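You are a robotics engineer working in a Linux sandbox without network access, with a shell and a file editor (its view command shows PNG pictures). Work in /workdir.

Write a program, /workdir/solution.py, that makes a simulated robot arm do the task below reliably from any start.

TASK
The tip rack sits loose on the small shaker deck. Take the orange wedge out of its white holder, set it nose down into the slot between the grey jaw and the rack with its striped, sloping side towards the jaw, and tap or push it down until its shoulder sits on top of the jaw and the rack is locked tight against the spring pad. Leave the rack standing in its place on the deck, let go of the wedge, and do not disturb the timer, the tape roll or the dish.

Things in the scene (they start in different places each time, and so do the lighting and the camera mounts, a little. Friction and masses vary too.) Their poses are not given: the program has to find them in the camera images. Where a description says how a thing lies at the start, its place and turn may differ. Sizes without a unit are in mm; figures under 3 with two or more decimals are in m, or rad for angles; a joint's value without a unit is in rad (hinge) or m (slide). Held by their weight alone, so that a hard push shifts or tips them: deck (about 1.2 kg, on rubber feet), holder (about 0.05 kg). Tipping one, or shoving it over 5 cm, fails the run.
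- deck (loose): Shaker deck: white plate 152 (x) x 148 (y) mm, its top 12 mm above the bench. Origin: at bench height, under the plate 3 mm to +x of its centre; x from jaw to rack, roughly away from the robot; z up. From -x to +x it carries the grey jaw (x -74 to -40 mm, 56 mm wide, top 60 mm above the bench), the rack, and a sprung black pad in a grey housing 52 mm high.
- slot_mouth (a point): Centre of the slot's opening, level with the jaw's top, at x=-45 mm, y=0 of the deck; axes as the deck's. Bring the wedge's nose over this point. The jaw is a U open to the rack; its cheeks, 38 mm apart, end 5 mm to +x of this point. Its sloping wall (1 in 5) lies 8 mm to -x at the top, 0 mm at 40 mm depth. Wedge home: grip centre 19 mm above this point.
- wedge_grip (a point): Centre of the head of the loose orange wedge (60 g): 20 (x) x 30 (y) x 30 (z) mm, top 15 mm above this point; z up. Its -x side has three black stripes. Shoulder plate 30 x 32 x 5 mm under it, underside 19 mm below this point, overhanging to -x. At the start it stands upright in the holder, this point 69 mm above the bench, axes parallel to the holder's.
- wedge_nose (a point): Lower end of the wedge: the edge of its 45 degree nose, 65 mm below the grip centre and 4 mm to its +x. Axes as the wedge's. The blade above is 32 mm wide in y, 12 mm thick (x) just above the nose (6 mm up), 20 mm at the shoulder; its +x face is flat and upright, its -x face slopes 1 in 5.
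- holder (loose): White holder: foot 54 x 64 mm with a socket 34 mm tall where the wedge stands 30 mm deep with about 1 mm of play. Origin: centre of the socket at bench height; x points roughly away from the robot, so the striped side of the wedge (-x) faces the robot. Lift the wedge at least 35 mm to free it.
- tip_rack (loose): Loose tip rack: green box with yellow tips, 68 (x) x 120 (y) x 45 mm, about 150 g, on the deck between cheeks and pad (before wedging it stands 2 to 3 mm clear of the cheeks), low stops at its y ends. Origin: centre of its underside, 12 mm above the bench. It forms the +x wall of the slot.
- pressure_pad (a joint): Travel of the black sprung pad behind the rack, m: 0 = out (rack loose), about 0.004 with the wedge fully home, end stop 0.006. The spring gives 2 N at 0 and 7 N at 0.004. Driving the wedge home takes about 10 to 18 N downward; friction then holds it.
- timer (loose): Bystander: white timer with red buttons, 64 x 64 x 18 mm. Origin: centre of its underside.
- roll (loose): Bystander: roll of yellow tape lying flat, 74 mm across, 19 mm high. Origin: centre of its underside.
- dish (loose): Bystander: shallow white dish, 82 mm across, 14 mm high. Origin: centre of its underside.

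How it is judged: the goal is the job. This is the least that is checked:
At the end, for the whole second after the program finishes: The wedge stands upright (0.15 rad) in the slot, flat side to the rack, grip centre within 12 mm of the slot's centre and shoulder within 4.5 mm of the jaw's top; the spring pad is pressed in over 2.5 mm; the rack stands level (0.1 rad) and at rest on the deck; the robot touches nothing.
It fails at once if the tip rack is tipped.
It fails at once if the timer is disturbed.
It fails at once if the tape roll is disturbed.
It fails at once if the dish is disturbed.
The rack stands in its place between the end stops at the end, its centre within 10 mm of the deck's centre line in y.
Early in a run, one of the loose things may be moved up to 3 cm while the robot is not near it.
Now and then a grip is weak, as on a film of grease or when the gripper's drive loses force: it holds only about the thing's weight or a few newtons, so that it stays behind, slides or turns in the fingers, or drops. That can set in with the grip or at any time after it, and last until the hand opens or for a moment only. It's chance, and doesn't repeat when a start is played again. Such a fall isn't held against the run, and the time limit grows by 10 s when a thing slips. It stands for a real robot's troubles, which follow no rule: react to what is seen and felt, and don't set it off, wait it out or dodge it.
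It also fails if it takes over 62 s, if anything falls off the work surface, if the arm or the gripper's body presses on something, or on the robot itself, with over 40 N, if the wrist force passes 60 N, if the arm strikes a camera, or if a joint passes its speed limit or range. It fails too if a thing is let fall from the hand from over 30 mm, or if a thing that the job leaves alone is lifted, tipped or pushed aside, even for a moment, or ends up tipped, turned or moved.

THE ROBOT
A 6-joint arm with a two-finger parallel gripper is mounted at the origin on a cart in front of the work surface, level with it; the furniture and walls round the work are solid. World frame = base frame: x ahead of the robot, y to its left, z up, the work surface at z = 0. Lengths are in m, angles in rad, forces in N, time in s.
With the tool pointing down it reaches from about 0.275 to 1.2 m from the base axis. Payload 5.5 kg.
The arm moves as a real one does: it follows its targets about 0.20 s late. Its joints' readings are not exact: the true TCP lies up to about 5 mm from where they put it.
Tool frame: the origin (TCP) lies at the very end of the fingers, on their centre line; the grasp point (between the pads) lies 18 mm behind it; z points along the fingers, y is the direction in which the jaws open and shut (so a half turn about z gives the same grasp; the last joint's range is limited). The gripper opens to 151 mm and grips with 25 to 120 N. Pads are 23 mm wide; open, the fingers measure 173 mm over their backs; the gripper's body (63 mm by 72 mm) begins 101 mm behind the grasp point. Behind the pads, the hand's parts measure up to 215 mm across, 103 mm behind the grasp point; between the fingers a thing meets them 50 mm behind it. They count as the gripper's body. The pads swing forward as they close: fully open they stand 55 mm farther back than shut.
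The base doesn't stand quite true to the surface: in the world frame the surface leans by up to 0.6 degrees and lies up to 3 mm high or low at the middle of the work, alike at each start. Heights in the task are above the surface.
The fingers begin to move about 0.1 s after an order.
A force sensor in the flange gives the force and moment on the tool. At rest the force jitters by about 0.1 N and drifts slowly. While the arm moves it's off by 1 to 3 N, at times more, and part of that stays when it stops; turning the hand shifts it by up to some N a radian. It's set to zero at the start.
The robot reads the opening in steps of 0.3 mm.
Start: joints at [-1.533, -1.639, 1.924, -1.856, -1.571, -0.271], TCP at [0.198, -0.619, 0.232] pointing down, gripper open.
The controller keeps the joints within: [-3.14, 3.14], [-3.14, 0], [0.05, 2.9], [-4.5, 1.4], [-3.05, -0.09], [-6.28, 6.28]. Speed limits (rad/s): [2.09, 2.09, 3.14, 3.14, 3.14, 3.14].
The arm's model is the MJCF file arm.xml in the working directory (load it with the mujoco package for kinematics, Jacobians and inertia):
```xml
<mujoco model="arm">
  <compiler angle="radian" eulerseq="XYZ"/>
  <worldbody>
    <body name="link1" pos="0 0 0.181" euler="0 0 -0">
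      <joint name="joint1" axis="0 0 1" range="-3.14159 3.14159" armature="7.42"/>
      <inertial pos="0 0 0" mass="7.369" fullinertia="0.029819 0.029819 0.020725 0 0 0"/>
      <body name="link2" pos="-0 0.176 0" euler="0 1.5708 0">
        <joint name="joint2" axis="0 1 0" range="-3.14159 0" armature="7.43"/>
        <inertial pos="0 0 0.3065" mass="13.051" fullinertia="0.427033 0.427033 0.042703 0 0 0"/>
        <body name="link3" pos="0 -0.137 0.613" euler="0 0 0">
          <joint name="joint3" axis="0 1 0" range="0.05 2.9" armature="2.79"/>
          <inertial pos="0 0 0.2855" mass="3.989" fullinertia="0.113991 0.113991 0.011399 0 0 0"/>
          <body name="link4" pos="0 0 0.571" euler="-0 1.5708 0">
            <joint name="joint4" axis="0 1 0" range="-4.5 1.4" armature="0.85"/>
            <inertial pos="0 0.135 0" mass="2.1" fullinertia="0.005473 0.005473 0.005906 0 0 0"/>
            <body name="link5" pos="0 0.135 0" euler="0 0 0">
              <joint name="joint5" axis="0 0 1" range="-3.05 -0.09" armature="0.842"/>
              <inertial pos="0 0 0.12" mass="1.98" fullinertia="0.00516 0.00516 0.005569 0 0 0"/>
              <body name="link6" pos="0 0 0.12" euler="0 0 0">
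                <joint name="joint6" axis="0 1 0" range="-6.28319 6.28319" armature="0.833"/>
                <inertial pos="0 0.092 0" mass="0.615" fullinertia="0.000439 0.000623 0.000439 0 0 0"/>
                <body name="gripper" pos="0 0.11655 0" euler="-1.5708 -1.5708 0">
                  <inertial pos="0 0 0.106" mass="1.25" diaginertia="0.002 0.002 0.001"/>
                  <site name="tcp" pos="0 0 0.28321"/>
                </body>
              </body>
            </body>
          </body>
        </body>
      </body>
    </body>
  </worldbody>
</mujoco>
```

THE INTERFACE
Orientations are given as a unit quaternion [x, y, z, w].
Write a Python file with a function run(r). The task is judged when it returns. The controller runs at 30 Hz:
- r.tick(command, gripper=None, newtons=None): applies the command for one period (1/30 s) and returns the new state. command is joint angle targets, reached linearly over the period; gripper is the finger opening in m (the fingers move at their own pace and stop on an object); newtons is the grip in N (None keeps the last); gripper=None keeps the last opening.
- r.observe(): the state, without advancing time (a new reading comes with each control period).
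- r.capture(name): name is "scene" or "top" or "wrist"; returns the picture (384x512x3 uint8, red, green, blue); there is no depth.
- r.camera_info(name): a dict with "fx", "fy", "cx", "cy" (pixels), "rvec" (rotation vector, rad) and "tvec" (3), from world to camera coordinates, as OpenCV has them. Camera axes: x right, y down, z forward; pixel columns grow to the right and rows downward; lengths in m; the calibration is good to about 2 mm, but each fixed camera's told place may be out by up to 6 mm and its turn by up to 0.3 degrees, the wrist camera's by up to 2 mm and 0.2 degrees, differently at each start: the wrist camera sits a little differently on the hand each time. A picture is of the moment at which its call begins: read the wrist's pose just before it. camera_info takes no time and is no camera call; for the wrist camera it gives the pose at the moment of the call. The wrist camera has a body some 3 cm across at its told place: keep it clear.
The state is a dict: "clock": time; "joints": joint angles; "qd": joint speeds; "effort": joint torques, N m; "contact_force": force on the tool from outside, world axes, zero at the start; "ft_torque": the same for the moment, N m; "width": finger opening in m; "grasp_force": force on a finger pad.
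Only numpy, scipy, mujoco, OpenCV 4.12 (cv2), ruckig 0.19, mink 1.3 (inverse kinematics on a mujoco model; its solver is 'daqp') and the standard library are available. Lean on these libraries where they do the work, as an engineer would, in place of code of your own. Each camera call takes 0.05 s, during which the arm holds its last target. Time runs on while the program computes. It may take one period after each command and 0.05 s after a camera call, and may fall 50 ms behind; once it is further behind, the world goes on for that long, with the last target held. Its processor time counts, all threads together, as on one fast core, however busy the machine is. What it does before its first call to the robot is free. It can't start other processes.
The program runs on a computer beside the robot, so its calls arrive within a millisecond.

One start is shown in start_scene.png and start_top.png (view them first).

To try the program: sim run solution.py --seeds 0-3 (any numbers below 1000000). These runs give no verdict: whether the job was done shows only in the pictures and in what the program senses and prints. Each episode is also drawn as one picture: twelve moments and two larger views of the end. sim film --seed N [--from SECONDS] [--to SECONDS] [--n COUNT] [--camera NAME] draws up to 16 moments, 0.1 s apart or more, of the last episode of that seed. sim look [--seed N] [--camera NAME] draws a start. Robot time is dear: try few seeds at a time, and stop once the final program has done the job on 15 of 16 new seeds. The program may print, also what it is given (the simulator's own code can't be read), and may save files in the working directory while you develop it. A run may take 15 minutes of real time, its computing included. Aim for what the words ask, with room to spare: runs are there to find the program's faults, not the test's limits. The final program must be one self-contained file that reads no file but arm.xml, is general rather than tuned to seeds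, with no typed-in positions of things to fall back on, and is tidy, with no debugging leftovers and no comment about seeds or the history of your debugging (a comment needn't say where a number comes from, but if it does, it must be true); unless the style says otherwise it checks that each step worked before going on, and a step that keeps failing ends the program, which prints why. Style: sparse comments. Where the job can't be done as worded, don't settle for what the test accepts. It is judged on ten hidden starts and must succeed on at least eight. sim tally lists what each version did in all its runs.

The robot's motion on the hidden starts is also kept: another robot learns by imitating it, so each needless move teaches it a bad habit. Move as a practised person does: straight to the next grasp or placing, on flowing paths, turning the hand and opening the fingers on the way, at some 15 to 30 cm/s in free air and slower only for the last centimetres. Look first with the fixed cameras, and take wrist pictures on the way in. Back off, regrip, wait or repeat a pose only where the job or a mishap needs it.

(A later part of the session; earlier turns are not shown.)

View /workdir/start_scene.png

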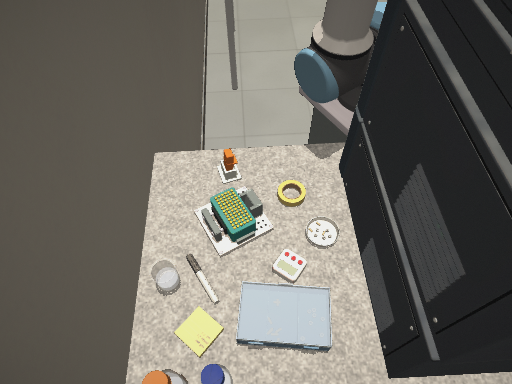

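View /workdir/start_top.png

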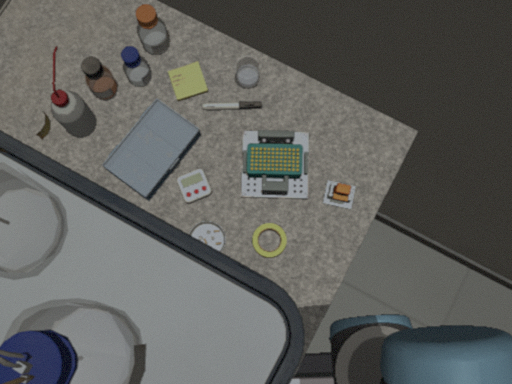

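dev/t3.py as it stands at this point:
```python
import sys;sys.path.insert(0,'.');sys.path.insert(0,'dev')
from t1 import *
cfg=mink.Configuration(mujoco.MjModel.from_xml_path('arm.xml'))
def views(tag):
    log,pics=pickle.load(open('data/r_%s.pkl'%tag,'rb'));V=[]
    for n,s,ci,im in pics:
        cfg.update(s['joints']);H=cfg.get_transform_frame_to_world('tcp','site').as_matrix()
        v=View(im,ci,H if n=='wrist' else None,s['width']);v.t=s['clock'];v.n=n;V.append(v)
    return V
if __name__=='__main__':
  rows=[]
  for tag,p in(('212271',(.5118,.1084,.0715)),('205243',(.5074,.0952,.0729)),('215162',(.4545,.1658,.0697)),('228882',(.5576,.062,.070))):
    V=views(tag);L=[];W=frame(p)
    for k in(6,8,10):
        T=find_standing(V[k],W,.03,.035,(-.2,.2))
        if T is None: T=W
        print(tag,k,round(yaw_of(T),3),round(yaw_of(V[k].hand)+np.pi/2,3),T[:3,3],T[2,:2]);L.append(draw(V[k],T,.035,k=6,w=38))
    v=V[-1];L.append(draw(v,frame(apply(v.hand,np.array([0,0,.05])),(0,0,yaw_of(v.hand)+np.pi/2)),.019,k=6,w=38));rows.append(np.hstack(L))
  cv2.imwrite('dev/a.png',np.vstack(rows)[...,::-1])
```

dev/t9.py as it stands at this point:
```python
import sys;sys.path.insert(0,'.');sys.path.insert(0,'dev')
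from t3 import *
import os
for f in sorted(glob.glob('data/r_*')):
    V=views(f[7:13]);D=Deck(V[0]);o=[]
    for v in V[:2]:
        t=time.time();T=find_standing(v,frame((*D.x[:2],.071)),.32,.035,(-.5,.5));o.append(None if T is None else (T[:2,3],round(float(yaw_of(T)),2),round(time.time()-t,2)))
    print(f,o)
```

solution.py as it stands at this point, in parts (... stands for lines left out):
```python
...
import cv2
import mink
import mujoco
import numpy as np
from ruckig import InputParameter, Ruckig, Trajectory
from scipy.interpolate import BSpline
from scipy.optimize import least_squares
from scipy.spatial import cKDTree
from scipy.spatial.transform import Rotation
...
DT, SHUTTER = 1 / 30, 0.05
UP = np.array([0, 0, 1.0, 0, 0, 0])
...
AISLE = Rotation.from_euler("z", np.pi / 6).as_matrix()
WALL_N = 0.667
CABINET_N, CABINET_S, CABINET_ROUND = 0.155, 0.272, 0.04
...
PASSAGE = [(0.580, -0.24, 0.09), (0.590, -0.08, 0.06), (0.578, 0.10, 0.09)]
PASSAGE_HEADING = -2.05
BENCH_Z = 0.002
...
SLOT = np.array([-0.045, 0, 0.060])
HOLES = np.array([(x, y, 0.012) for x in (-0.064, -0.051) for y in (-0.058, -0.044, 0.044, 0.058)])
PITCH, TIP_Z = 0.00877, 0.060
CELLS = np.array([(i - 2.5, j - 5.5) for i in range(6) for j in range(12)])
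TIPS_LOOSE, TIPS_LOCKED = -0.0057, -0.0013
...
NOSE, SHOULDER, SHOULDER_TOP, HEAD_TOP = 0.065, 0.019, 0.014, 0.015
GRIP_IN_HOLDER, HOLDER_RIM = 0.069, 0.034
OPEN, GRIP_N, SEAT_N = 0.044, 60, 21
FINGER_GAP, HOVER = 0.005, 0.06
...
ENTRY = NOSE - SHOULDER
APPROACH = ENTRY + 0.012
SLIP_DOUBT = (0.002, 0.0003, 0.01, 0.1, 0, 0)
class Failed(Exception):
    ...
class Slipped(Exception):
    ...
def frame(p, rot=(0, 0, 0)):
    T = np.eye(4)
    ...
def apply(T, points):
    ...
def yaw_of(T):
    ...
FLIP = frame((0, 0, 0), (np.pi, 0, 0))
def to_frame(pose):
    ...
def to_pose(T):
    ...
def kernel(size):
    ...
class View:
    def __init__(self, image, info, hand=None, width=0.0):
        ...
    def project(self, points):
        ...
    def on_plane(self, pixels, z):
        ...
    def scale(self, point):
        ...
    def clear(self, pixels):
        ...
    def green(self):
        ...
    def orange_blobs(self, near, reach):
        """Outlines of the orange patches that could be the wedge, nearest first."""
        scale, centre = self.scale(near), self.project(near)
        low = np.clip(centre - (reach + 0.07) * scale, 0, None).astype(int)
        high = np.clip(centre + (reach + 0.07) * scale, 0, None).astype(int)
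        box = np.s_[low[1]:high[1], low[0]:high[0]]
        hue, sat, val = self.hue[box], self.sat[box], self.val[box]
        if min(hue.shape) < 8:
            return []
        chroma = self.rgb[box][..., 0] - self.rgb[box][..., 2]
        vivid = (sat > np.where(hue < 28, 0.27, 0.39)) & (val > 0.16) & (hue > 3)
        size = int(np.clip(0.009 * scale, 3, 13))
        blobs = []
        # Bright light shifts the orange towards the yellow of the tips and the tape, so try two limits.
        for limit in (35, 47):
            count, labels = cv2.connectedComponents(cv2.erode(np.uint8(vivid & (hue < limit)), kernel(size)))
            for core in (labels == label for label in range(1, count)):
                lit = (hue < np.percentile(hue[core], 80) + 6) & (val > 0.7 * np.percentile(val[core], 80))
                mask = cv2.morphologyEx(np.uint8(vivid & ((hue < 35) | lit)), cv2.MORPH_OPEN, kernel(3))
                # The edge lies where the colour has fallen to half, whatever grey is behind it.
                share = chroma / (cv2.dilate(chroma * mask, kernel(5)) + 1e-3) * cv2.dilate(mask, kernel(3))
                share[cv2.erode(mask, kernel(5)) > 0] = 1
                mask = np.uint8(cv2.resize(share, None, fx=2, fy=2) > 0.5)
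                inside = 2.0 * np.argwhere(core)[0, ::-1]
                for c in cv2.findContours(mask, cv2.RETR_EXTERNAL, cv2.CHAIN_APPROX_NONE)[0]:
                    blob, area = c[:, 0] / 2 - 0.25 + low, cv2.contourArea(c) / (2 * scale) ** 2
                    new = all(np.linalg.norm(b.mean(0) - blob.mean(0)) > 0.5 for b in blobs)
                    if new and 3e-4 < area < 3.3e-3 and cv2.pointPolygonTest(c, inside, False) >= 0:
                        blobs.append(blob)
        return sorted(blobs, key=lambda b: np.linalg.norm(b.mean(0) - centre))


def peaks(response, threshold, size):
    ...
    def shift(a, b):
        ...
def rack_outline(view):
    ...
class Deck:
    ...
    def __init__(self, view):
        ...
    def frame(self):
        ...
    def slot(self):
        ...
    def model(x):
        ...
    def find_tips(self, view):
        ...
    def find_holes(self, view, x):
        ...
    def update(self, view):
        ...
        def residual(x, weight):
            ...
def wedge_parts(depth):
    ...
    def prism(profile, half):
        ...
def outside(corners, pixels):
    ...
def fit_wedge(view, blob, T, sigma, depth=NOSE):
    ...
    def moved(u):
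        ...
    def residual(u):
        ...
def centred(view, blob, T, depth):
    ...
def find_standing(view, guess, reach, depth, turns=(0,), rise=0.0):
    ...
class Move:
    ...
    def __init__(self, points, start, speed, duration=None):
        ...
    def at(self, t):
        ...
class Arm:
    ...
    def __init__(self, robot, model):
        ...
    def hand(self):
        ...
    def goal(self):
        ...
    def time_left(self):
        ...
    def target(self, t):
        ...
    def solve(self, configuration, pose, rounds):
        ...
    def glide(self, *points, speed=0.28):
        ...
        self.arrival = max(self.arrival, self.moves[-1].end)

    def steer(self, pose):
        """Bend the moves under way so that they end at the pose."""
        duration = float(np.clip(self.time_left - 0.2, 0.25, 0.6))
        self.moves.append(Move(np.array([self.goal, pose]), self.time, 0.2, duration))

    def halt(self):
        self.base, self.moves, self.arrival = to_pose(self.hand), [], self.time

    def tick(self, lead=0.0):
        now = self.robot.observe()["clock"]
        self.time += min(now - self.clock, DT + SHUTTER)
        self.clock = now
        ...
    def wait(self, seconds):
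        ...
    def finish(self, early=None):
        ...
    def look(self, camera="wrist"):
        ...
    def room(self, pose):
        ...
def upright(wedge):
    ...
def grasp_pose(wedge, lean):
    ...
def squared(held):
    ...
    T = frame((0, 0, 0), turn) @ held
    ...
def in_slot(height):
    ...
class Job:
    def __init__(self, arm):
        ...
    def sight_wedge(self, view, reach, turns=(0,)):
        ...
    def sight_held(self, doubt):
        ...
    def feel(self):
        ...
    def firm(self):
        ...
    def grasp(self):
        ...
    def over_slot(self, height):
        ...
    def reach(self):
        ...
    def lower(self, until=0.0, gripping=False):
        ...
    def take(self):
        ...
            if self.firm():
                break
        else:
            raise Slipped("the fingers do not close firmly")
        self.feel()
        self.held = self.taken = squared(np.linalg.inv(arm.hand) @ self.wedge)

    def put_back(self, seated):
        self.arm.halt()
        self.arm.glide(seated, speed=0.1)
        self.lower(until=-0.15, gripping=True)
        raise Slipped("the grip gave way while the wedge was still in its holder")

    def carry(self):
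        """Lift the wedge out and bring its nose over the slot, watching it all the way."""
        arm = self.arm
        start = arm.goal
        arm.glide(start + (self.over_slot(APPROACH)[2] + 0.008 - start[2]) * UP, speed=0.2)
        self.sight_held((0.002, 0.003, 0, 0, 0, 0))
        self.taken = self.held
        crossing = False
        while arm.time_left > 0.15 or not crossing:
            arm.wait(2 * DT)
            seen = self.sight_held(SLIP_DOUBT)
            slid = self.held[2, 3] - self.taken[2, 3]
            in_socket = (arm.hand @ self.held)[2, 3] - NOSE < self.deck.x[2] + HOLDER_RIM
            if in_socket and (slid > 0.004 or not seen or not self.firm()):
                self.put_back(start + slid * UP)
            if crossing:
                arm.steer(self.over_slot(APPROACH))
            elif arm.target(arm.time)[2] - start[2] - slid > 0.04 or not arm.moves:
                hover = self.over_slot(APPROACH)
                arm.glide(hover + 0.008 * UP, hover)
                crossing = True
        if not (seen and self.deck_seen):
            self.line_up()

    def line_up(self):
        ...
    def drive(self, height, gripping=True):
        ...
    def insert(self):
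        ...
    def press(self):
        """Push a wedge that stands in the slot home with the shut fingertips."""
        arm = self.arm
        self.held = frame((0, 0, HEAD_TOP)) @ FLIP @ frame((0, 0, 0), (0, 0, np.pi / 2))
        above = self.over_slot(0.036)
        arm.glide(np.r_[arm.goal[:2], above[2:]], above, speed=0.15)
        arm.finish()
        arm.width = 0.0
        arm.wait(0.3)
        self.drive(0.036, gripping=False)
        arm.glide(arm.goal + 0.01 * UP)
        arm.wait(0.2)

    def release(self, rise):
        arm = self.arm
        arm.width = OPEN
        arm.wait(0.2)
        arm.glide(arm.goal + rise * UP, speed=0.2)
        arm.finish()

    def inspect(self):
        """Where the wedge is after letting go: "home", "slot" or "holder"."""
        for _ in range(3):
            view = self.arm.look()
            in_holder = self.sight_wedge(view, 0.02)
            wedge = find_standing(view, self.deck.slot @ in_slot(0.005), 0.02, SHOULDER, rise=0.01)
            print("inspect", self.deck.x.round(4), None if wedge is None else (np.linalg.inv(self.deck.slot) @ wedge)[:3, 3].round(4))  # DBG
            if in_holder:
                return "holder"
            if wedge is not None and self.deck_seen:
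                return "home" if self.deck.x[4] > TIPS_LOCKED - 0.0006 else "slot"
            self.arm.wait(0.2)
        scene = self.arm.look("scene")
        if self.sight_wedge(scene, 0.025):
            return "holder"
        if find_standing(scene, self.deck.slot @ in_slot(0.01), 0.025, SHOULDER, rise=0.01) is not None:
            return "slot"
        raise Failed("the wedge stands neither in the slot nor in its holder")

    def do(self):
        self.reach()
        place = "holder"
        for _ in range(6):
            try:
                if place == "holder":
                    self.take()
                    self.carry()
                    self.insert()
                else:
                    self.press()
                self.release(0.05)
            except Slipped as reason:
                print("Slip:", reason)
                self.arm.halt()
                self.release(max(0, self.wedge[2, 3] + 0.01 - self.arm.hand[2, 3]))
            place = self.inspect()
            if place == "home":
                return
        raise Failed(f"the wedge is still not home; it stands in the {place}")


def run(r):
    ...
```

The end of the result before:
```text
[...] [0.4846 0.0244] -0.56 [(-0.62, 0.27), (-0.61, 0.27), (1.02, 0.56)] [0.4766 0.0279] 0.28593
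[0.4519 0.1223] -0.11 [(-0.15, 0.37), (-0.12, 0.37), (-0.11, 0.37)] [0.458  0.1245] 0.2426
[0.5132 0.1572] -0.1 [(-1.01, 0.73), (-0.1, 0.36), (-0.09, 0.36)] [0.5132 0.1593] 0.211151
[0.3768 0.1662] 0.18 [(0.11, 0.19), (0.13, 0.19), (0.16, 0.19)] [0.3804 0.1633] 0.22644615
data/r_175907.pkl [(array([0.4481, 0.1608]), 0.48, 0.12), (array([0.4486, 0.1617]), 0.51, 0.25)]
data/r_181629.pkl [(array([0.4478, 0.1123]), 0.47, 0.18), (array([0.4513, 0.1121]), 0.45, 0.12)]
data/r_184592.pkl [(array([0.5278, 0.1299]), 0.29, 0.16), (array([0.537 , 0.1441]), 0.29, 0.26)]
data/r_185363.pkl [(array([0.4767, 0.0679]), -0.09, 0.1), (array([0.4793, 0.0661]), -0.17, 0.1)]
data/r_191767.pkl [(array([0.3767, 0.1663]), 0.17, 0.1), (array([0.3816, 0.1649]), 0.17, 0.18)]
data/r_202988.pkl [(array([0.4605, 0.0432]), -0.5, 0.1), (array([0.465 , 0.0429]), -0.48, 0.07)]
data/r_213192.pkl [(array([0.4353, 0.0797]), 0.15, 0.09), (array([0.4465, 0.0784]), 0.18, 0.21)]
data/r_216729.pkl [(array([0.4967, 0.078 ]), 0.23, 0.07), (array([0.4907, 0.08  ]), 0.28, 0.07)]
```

```bash
cd /workdir; cat > dev/fault.txt <<'E'

import os
MODE=open('dev/mode').read().strip() if os.path.exists('dev/mode') else '@MODE@'
MODE='@MODE@'
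_tick=Arm.tick;_job=[None];_init=Job.__init__;F={'t':None}
def _i(s,a): _job[0]=s;_init(s,a)
Job.__init__=_i
def _t(s,lead=0.):
    j=_job[0]
    if j.held is not None and F['t'] is None and s.width==0:
        W=s.hand@j.held;up=W[2,3]-j.wedge[2,3];d=np.linalg.norm((W-j.deck.slot)[:2,3]);h=W[2,3]-j.deck.slot[2,3]-SHOULDER
        if (MODE=='behind' and up>.001) or (MODE=='socket' and up>.010) or (MODE=='slot' and d<.012 and h<.046): F['t']=s.clock;print('FAULT',s.clock)
    w=s.width
    if F['t'] is not None and s.clock-F['t']<(.45 if MODE!='socket' else .1) and w==0: s.width=.0225
    _tick(s,lead);s.width=w
Arm.tick=_t
_drive=Job.drive
def _d(s,h,gripping=True):
    if MODE=='blocked' and F['t'] is None:
        F['t']=-9;s.arm.glide(s.arm.goal+np.r_[s.deck.frame[:3,1]*.006,0,0,0]);s.arm.finish()
    return _drive(s,h,gripping)
Job.drive=_d
E
sed -i '/^import os/d;/dev\/mode/d' dev/fault.txt
cat > dev/fault.sh <<'E'
cat solution.py dev/fault.txt dev/wrap.txt | sed "s/@MODE@/$1/" > dev/fault_$1.py; sim run dev/fault_$1.py --seeds $2 | sed 's/np.float64//;s/array//' | cut -c1-170
E
for a in "behind 20" "socket 21" "slot 22" "blocked 23"; do echo == $a; bash dev/fault.sh $a | grep -v -e 'wedge t=[0-4]\.' -e '^1 run'; done
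```

```text
== behind 20
seed 20: stopped at 7.58 s: the force at the wrist passed 60 N (7.58 s)
  peaks (forces smoothed over 0.04 s; joint_speed as a share of its limit): {'wrist_N': 60.28, 'joint_speed': 0.34}
  printed:
      held t=5.03 err 0.47 1 [ 0.3  0.3 -8.4] 0.0 60
      held t=5.18 err 0.27 1 [ 0.3  0.3 -7.8] 0.049 60
    FAULT 5.2667
      held t=5.33 err 0.30 1 [ 0.3  0.3 -7.6] 0.044 60
      held t=5.48 err 0.35 1 [0.3 0.9 9.7] 0.076 0
    Slip: the wedge is not between the fingers
      wedge t=6.13 left -0.01 True None [0.6232 0.0552 0.0035]
    inspect [ 0.6232  0.0552  0.0035  0.0181 -0.0059 -0.0021  0.0002] None
      wedge t=6.38 left -0.26 True None [0.6233 0.0551 0.0037]
    inspect [ 0.6233  0.0551  0.0037  0.0178 -0.006  -0.002   0.0002] None
      wedge t=6.63 left -0.51 True None [0.6234 0.0551 0.0037]
    inspect [ 0.6234  0.0551  0.0037  0.0179 -0.006  -0.0021  0.0002] None
      wedge t=6.88 left -0.76 False (([0.4496, 0.1132, 0.0727]), (0.266)) [0.6234 0.0551 0.0037]
      wedge t=7.00 left 0.65 True None [0.6233 0.0551 0.0037]
      wedge t=7.12 left 0.54 True None [0.6234 0.0552 0.0037]
      wedge t=7.23 left 0.42 True None [0.6232 0.0552 0.0036]
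      wedge t=7.35 left 0.30 True None [0.6232 0.0551 0.0037]
    log 186368
seed 20 drawn, picture: /workdir/pics/film_35_20.png
== socket 21
seed 21: ran (13.88 s)
  peaks (forces smoothed over 0.04 s; joint_speed as a share of its limit): {'wrist_N': 26.42, 'joint_speed': 0.34}
  printed:
      held t=4.83 err 0.40 1 [-0.1  0.3 -8.4] -0.0 60
      held t=4.98 err 0.30 1 [-0.2  0.4 -7.8] 0.037 60
      held t=5.13 err 0.23 1 [-0.2  0.4 -7.8] 0.034 60
    FAULT 5.2167
      held t=5.28 err 0.31 1 [-0.2  0.3 -7.7] 0.009 60
      held t=5.43 err 0.43 1 [-0.1  1.6 22.6] 0.032 0
    Slip: the wedge is not between the fingers
      wedge t=5.78 left -0.01 True None [0.5971 0.2001 0.002 ]
    inspect [ 0.5971  0.2001  0.002  -0.2512 -0.0057  0.      0.    ] None
      wedge t=6.03 left -0.26 True (([0.4711, 0.0432, 0.071 ]), (0.031)) [0.5971 0.2001 0.002 ]
    inspect [ 0.5971  0.2001  0.002  -0.2512 -0.0057  0.      0.    ] None
      wedge t=6.15 left 0.74 True (([0.4711, 0.043 , 0.071 ]), (0.027)) [0.5971 0.2001 0.002 ]
      wedge t=6.27 left 0.62 True (([0.4712, 0.0429, 0.071 ]), (0.02)) [0.5971 0.2001 0.002 ]
      wedge t=6.38 left 0.50 True (([0.4712, 0.043 , 0.071 ]), (0.028)) [0.5971 0.2001 0.002 ]
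      wedge t=6.50 left 0.39 True (([0.4713, 0.0431, 0.071 ]), (0.021)) [0.5971 0.2001 0.002 ]
      held t=7.25 err 0.38 1 [-0.2  0.3 -8.4] -0.0 60
      held t=7.40 err 0.24 1 [-0.2  0.4 -7.8] 0.037 60
      held t=7.55 err 0.31 1 [-0.2  0.4 -7.7] 0.035 60
      held t=7.70 err 0.48 1 [-0.3  0.1 -7.5] 0.006 60
      held t=7.85 err 0.45 1 [-0.2  0.2 -7.6] 0.009 60
      held t=8.00 err 0.53 1 [-0.3  0.5 -7.5] 0.01 60
      held t=8.15 err 0.35 1 [-0.2  0.4 -7.6] 0.005 60
      held t=8.30 err 0.37 1 [-0.2  0.5 -7.5] 0.0 60
      held t=8.45 err 0.52 1 [-0.2  0.4 -7.3] 0.001 60
      held t=8.60 err 0.40 1 [-0.2  0.5 -7.3] 0.006 60
      held t=8.75 err 0.50 1 [-0.2  0.3 -6.6] -0.004 60
      held t=8.90 err 0.54 1 [-0.2  0.1 -6.5] -0.003 60
      held t=9.12 err 0.51 1 [-0.2  0.2 -6.6] -0.002 60
      stop -2.4 [-8.3 -3.2 21.4]
      wedge t=12.50 left -0.02 True None [0.5966 0.1913 0.0026]
    inspect [ 0.5966  0.1913  0.0026 -0.243  -0.0013  0.0017 -0.    ] [0.0018 0.0002 0.0181]
    The wedge is home and the rack is locked.
    log 186979
seed 21 drawn, picture: /workdir/pics/film_36_21.png
== slot 22
seed 22: ran (14.31 s, 0.06 s of it while the program computed)
  peaks (forces smoothed over 0.04 s; joint_speed as a share of its limit): {'wrist_N': 27.86, 'joint_speed': 0.34}
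  printed:
      held t=5.12 err 1.27 1 [ 2.4  0.3 -8.4] -0.0 60
      held t=5.28 err 0.77 1 [ 0.   0.6 -2.2] 0.121 60
    Slip: the grip gave way while the wedge was still in its holder
      wedge t=6.49 left -0.03 True None [0.6491 0.0618 0.0024]
    inspect [ 0.6491  0.0618  0.0024  0.0996 -0.0057  0.0018  0.0002] None
      wedge t=6.74 left -0.28 True None [0.6492 0.0618 0.0024]
    inspect [ 0.6492  0.0618  0.0024  0.0993 -0.0057  0.0018  0.0001] None
      wedge t=6.99 left -0.53 True None [0.6492 0.0618 0.0024]
    inspect [ 0.6492  0.0618  0.0024  0.0992 -0.0057  0.0018  0.0002] None
      wedge t=7.24 left -0.78 False (([0.4988, 0.1295, 0.0714]), (-0.367)) [0.6492 0.0618 0.0024]
      wedge t=7.36 left 0.48 True None [0.6492 0.0618 0.0024]
      wedge t=7.47 left 0.37 True None [0.6493 0.0618 0.0024]
      held t=8.19 err 0.52 1 [ 4.1 -0.1 -8.2] -0.0 61
      held t=8.34 err 0.37 1 [ 4.  -0.1 -7.3] 0.048 60
      held t=8.49 err 0.43 1 [ 4.   0.1 -7.4] 0.051 60
      held t=8.64 err 0.50 1 [ 4.  -0.3 -7.1] 0.018 60
      held t=8.79 err 0.59 1 [ 3.9 -0.3 -7.2] 0.017 60
      held t=8.94 err 0.64 1 [ 3.9 -0.2 -7.2] 0.021 60
      held t=9.09 err 0.68 1 [ 3.9 -0.2 -7.1] 0.021 60
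      held t=9.24 err 0.94 1 [ 4.  -0.2 -5.8] 0.026 60
      held t=9.39 err 0.68 1 [ 3.9 -0.2 -7. ] 0.008 60
      held t=9.54 err 0.57 1 [ 4.  -0.5 -7.1] -0.01 60
      held t=9.69 err 0.90 1 [ 4.  -0.4 -4.5] -0.001 60
      held t=9.91 err 1.02 1 [ 4.  -0.2 -3.2] 0.015 60
    FAULT 10.4917
      stop 0.8 [-5.7  1.3 22.7]
      wedge t=12.93 left -0.02 True None [0.6481 0.0603 0.0018]
    inspect [ 0.6481  0.0603  0.0018  0.096  -0.0012  0.0019  0.    ] [ 0.0016 -0.0012  0.0106]
    The wedge is home and the rack is locked.
    log 183965
seed 22 drawn, picture: /workdir/pics/film_37_22.png
== blocked 23
seed 23: ran (15.77 s)
  peaks (forces smoothed over 0.04 s; joint_speed as a share of its limit): {'wrist_N': 26.95, 'joint_speed': 0.34}
  printed:
      held t=5.00 err 0.43 1 [-0.   0.7 -8.4] -0.0 61
      held t=5.15 err 0.22 1 [-0.1  1.  -7.8] 0.051 60
      held t=5.30 err 0.27 1 [-0.1  1.5 -8.4] 0.044 8
    Slip: the grip gave way while the wedge was still in its holder
      wedge t=6.55 left -0.01 True (([0.4939, 0.1562, 0.0735]), (0.198)) [0.6504 0.0296 0.0045]
    inspect [ 0.6504  0.0296  0.0045 -0.229  -0.0058  0.0015  0.    ] None
      wedge t=6.67 left 0.42 True (([0.4938, 0.1562, 0.0736]), (0.196)) [0.6503 0.0295 0.0046]
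      wedge t=6.78 left 0.30 True (([0.4939, 0.1562, 0.0736]), (0.195)) [0.6504 0.0295 0.0046]
      held t=7.43 err 0.43 1 [-0.   0.7 -8.4] -0.0 61
      held t=7.58 err 0.18 1 [-0.   0.8 -7.7] 0.044 60
      held t=7.73 err 0.24 1 [-0.1  0.7 -7.6] 0.042 60
      held t=7.88 err 0.39 1 [-0.1  0.5 -7.5] 0.013 60
      held t=8.03 err 0.47 1 [-0.1  0.5 -8.3] 0.006 60
      held t=8.18 err 0.55 1 [-0.1  0.7 -8.6] 0.008 60
      held t=8.33 err 0.54 1 [-0.1  0.7 -7.7] 0.016 60
      held t=8.48 err 0.52 1 [-0.1  0.7 -7.5] 0.017 60
      held t=8.63 err 0.44 1 [-0.1  0.7 -7.5] 0.014 60
      held t=8.78 err 0.50 1 [-0.1  0.6 -7.6] 0.006 60
      held t=8.93 err 0.53 1 [-0.1  0.7 -7.5] -0.003 60
      held t=9.08 err 0.48 1 [-0.1  0.4 -7.5] -0.006 60
      held t=9.30 err 0.48 1 [-0.1  0.5 -7.5] -0.002 60
      stop 44.9 [-3.2 -1.3 12.1]
    The nose met the jaw; lining up again.
      held t=10.75 err 0.28 1 [-3.   0.8 -1.9] -0.024 60
      held t=11.33 err 0.53 1 [-0.1  0.7 -7.4] 0.027 60
      stop -0.2 [-9.9 -1.9 21. ]
      wedge t=14.38 left -0.02 True None [0.6502 0.0292 0.0045]
    inspect [ 0.6502  0.0292  0.0045 -0.2312 -0.0013  0.0013 -0.    ] [0.0016 0.0015 0.0157]
    The wedge is home and the rack is locked.
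    log 215016
seed 23 drawn, picture: /workdir/pics/film_38_23.png
```

```bash
cd /workdir; cat > dev/t10.py <<'E'
import sys;sys.path.insert(0,'.');sys.path.insert(0,'dev')
from t3 import *
L=[]
for tag,ts in(('186368',(3.9,4.3,5.5,6.15,6.65,7.35)),('183965',(3.9,4.4,5.12,6.5,9.25,9.9))):
    V=[v for v in views(tag) if v.n=='wrist']
    for t in ts:
        v=min(V,key=lambda v:abs(v.t-t));k=4;c=np.array([262,185])-60;im=cv2.warpAffine(v.image,np.array([[k,0,-c[0]*k],[0,k,-c[1]*k]],float),(480,480),flags=cv2.INTER_CUBIC)
        B=v.orange_blobs(apply(v.hand,np.array([0,0,.02])),.02)
        for b in B:
            for q,ok in zip(((b-c)*k).round().astype(int),v.clear(b)): cv2.circle(im,tuple(q),1,(0,255,0) if ok else (255,0,255))
        print(tag,v.t,v.width,v.hand[:3,3],[round(v.clear(b).mean(),2) for b in B]);L.append(im)
cv2.imwrite('dev/a.png',np.vstack([np.hstack(L[i:i+4]) for i in range(0,len(L),4)])[...,::-1])
E
python dev/t10.py
```

View /workdir/dev/a.png

```text
186368 3.85 0.043953000000000006 [0.4775 0.0912 0.139 ] [np.float64(1.0)]
186368 4.3167 0.043953000000000006 [0.4757 0.1075 0.1063] [np.float64(1.0)]
186368 5.5167 0.022386000000000003 [0.4755 0.1075 0.085 ] [np.float64(0.78)]
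186368 6.1667 0.019929000000000002 [0.4771 0.1073 0.0851] [np.float64(0.5)]
186368 6.6667 0.043953000000000006 [0.4755 0.1075 0.0843] [np.float64(0.62)]
186368 7.3833 0.043953000000000006 [0.4644 0.11   0.0826] [np.float64(0.76)]
183965 3.8833 0.043953000000000006 [0.5033 0.1094 0.1398] [np.float64(1.0), np.float64(1.0)]
183965 4.4083 0.043953000000000006 [0.5042 0.1238 0.1047] [np.float64(1.0)]
183965 5.1583 0.016926 [0.506  0.1222 0.0625] [np.float64(0.49)]
183965 6.525 0.043953000000000006 [0.5054 0.1223 0.0783] [np.float64(1.0)]
183965 9.275 0.016653 [0.5307 0.1072 0.1385] [np.float64(0.57)]
183965 9.9417 0.016653 [0.5946 0.0598 0.1322] [np.float64(0.59)]
```

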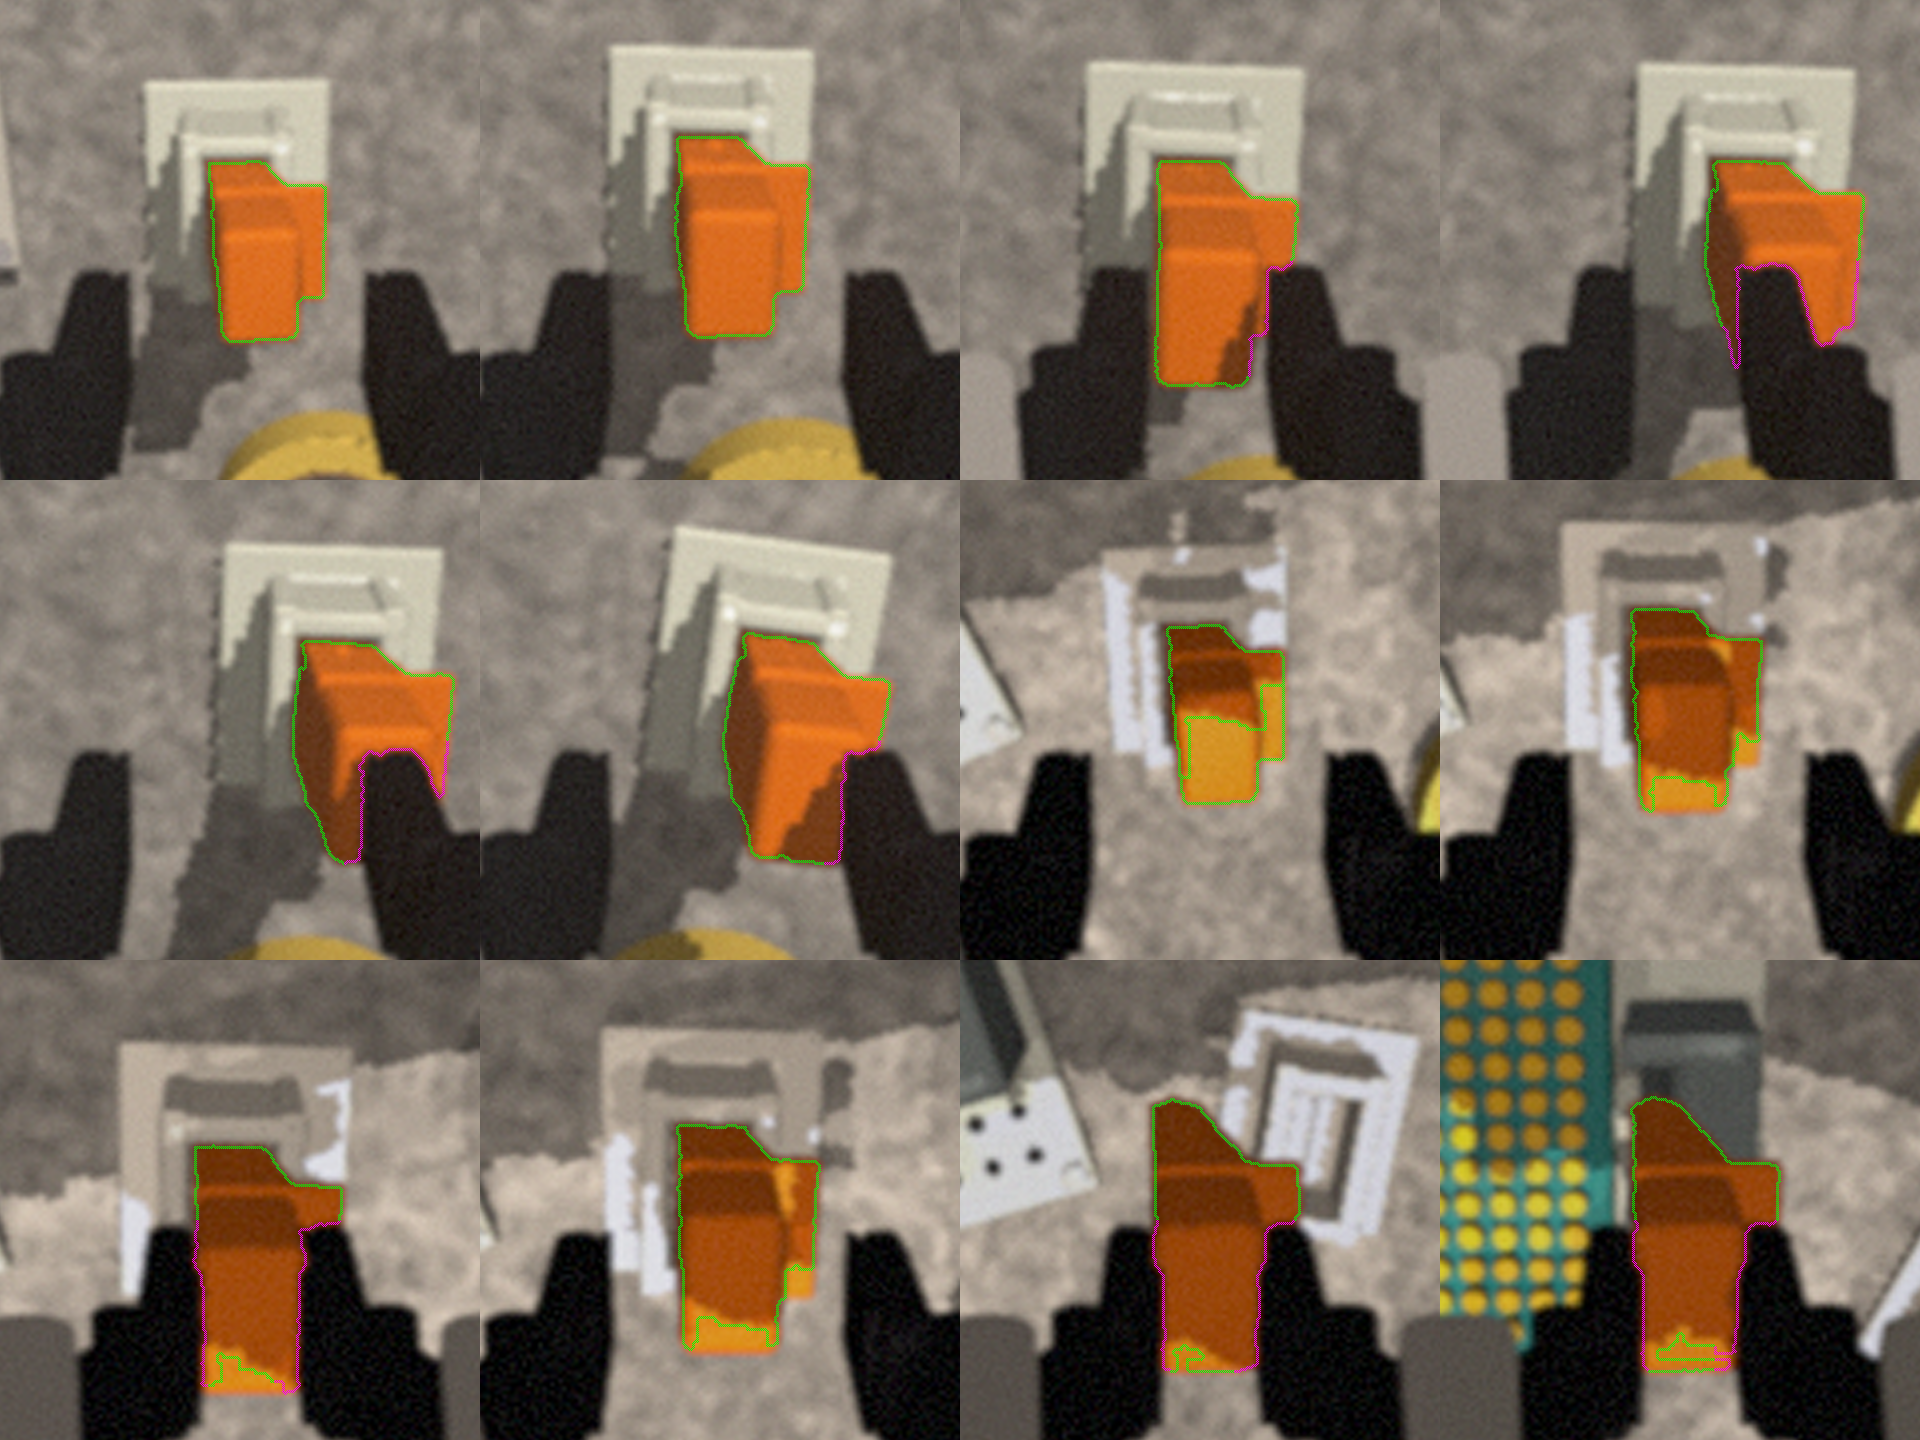

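```bash
cd /workdir; python - <<'E'
s=open('solution.py').read()
a=s.index('        size = int(np.clip(0.009');b=s.index('def peaks')
s=s[:a]+'''        glaring = (hue < 48) & (val > 0.75 * np.percentile(val, 99.5))
        blobs = []
        # Glare shifts the orange towards the yellow of the tips and the tape, so try with and without it.
        for orange in (hue < 35, (hue < 35) | glaring):
            mask = cv2.morphologyEx(np.uint8(vivid & orange), cv2.MORPH_OPEN, kernel(3))
            # The edge lies where the colour has fallen to half, whatever grey is behind it.
            share = chroma / (cv2.dilate(chroma * mask, kernel(5)) + 1e-3) * cv2.dilate(mask, kernel(3))
            share[cv2.erode(mask, kernel(5)) > 0] = 1
            mask = np.uint8(cv2.resize(share, None, fx=2, fy=2) > 0.5)
            for c in cv2.findContours(mask, cv2.RETR_EXTERNAL, cv2.CHAIN_APPROX_NONE)[0]:
                blob, area = c[:, 0] / 2 - 0.25 + low, cv2.contourArea(c) / (2 * scale) ** 2
                if 4e-4 < area < 3.3e-3 and all(np.linalg.norm(b.mean(0) - blob.mean(0)) > 0.3 for b in blobs):
                    blobs.append(blob)
        return sorted(blobs, key=lambda b: np.linalg.norm(b.mean(0) - centre))


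'''+s[b:]
s=s.replace('''    def halt(self):
        self.base, self.moves, self.arrival = to_pose(self.hand), [], self.time''','''    def halt(self, coast=0.0):
        """Stop where the hand is, or `coast` of the way on to its target, which avoids swinging back."""
        here = to_pose(self.hand)
        self.base, self.moves, self.arrival = here + coast * (self.target(self.time) - here), [], self.time''')
a=s.index('    def put_back');b=s.index('    def carry(')
s=s[:a]+'''    def put_back(self, start):
        arm = self.arm
        arm.halt(coast=0.6)
        arm.wait(0.25)
        if self.sight_held(SLIP_DOUBT):
            arm.glide(start + (self.held[2, 3] - self.taken[2, 3]) * UP, speed=0.08)
            self.lower(until=-0.15, gripping=True)
        raise Slipped("the grip gave way while the wedge was still in its holder")

'''+s[b:]
s=s.replace("self.put_back(start + slid * UP)","self.put_back(start)")
a=s.index('    def inspect(');b=s.index('    def do(')
s=s[:a]+'''    def in_the_slot(self, view):
        return find_standing(view, self.deck.slot @ in_slot(0.005), 0.025, SHOULDER, rise=0.01) is not None

    def inspect(self):
        """Where the wedge is after letting go: "home", "slot" or "holder"."""
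        arm = self.arm
        for attempt in range(4):
            view = arm.look()
            in_holder = self.sight_wedge(view, 0.03)
            print("inspect", self.deck.x.round(4))  # DBG
            if self.in_the_slot(view):
                if self.deck_seen:
                    return "home" if self.deck.x[4] > TIPS_LOCKED - 0.0006 else "slot"
            elif in_holder:
                return "holder"
            better = arm.goal.copy()
            if attempt > 0:
                scene = arm.look("scene")
                if self.in_the_slot(scene):
                    better = grasp_pose(self.deck.slot, self.lean)
                elif self.sight_wedge(scene, 0.05):
                    better = self.grasp()
            better[2] = self.deck.x[2] + 0.135
            arm.glide(better, speed=0.15)
            arm.finish()
            arm.wait(0.2)
        raise Failed("the wedge stands neither in the slot nor in its holder")

'''+s[b:]
s=s.replace('''                self.arm.halt()
                self.release(max(0, self.wedge[2, 3] + 0.01 - self.arm.hand[2, 3]))''','''                self.arm.halt(coast=0.6 if self.arm.target(self.arm.time)[2] > self.arm.hand[2, 3] else 0)
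                self.release(0.0)''')
s=s.replace('''        arm.wait(0.2)
        arm.glide(arm.goal + rise * UP, speed=0.2)
        arm.finish()
''','''        arm.wait(0.2)
        arm.glide(arm.goal + rise * UP, speed=0.2)
        arm.finish()
        while arm.state["width"] < OPEN - 0.002 and arm.time_left > -0.5:
            arm.tick()
''')
open('solution.py','w').write(s)
E
python dev/t9.py | cut -c1-150; python dev/t10.py >/dev/null
```

View /workdir/dev/a.png

```text
data/r_175907.pkl [(array([0.448 , 0.1609]), 0.48, 0.05), (array([0.4486, 0.1617]), 0.51, 0.06)]
data/r_181629.pkl [(array([0.4478, 0.1123]), 0.47, 0.05), (array([0.4513, 0.1121]), 0.45, 0.05)]
data/r_183965.pkl [(array([0.5003, 0.1218]), -0.32, 0.03), (array([0.4972, 0.1302]), -0.36, 0.03)]
data/r_184592.pkl [(array([0.5278, 0.1299]), 0.29, 0.07), (array([0.537 , 0.1441]), 0.29, 0.05)]
data/r_185363.pkl [(array([0.4767, 0.0679]), -0.09, 0.06), (array([0.4793, 0.0661]), -0.17, 0.06)]
data/r_186368.pkl [(array([0.4709, 0.1031]), -0.09, 0.08), (array([0.4704, 0.1084]), -0.01, 0.04)]
data/r_186979.pkl [(array([0.4735, 0.0511]), -0.02, 0.05), (array([0.4704, 0.0451]), 0.0, 0.04)]
data/r_191767.pkl [(array([0.3767, 0.1663]), 0.17, 0.08), (array([0.3816, 0.1649]), 0.17, 0.09)]
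data/r_202988.pkl [(array([0.4605, 0.0432]), -0.5, 0.05), (array([0.465 , 0.0429]), -0.48, 0.04)]
data/r_213192.pkl [(array([0.4353, 0.0797]), 0.15, 0.05), (array([0.4465, 0.0784]), 0.18, 0.14)]
data/r_215016.pkl [(array([0.492 , 0.1551]), 0.15, 0.14), (array([0.4909, 0.1623]), 0.19, 0.04)]
data/r_216729.pkl [(array([0.4967, 0.078 ]), 0.23, 0.03), (array([0.4907, 0.08  ]), 0.28, 0.04)]
```

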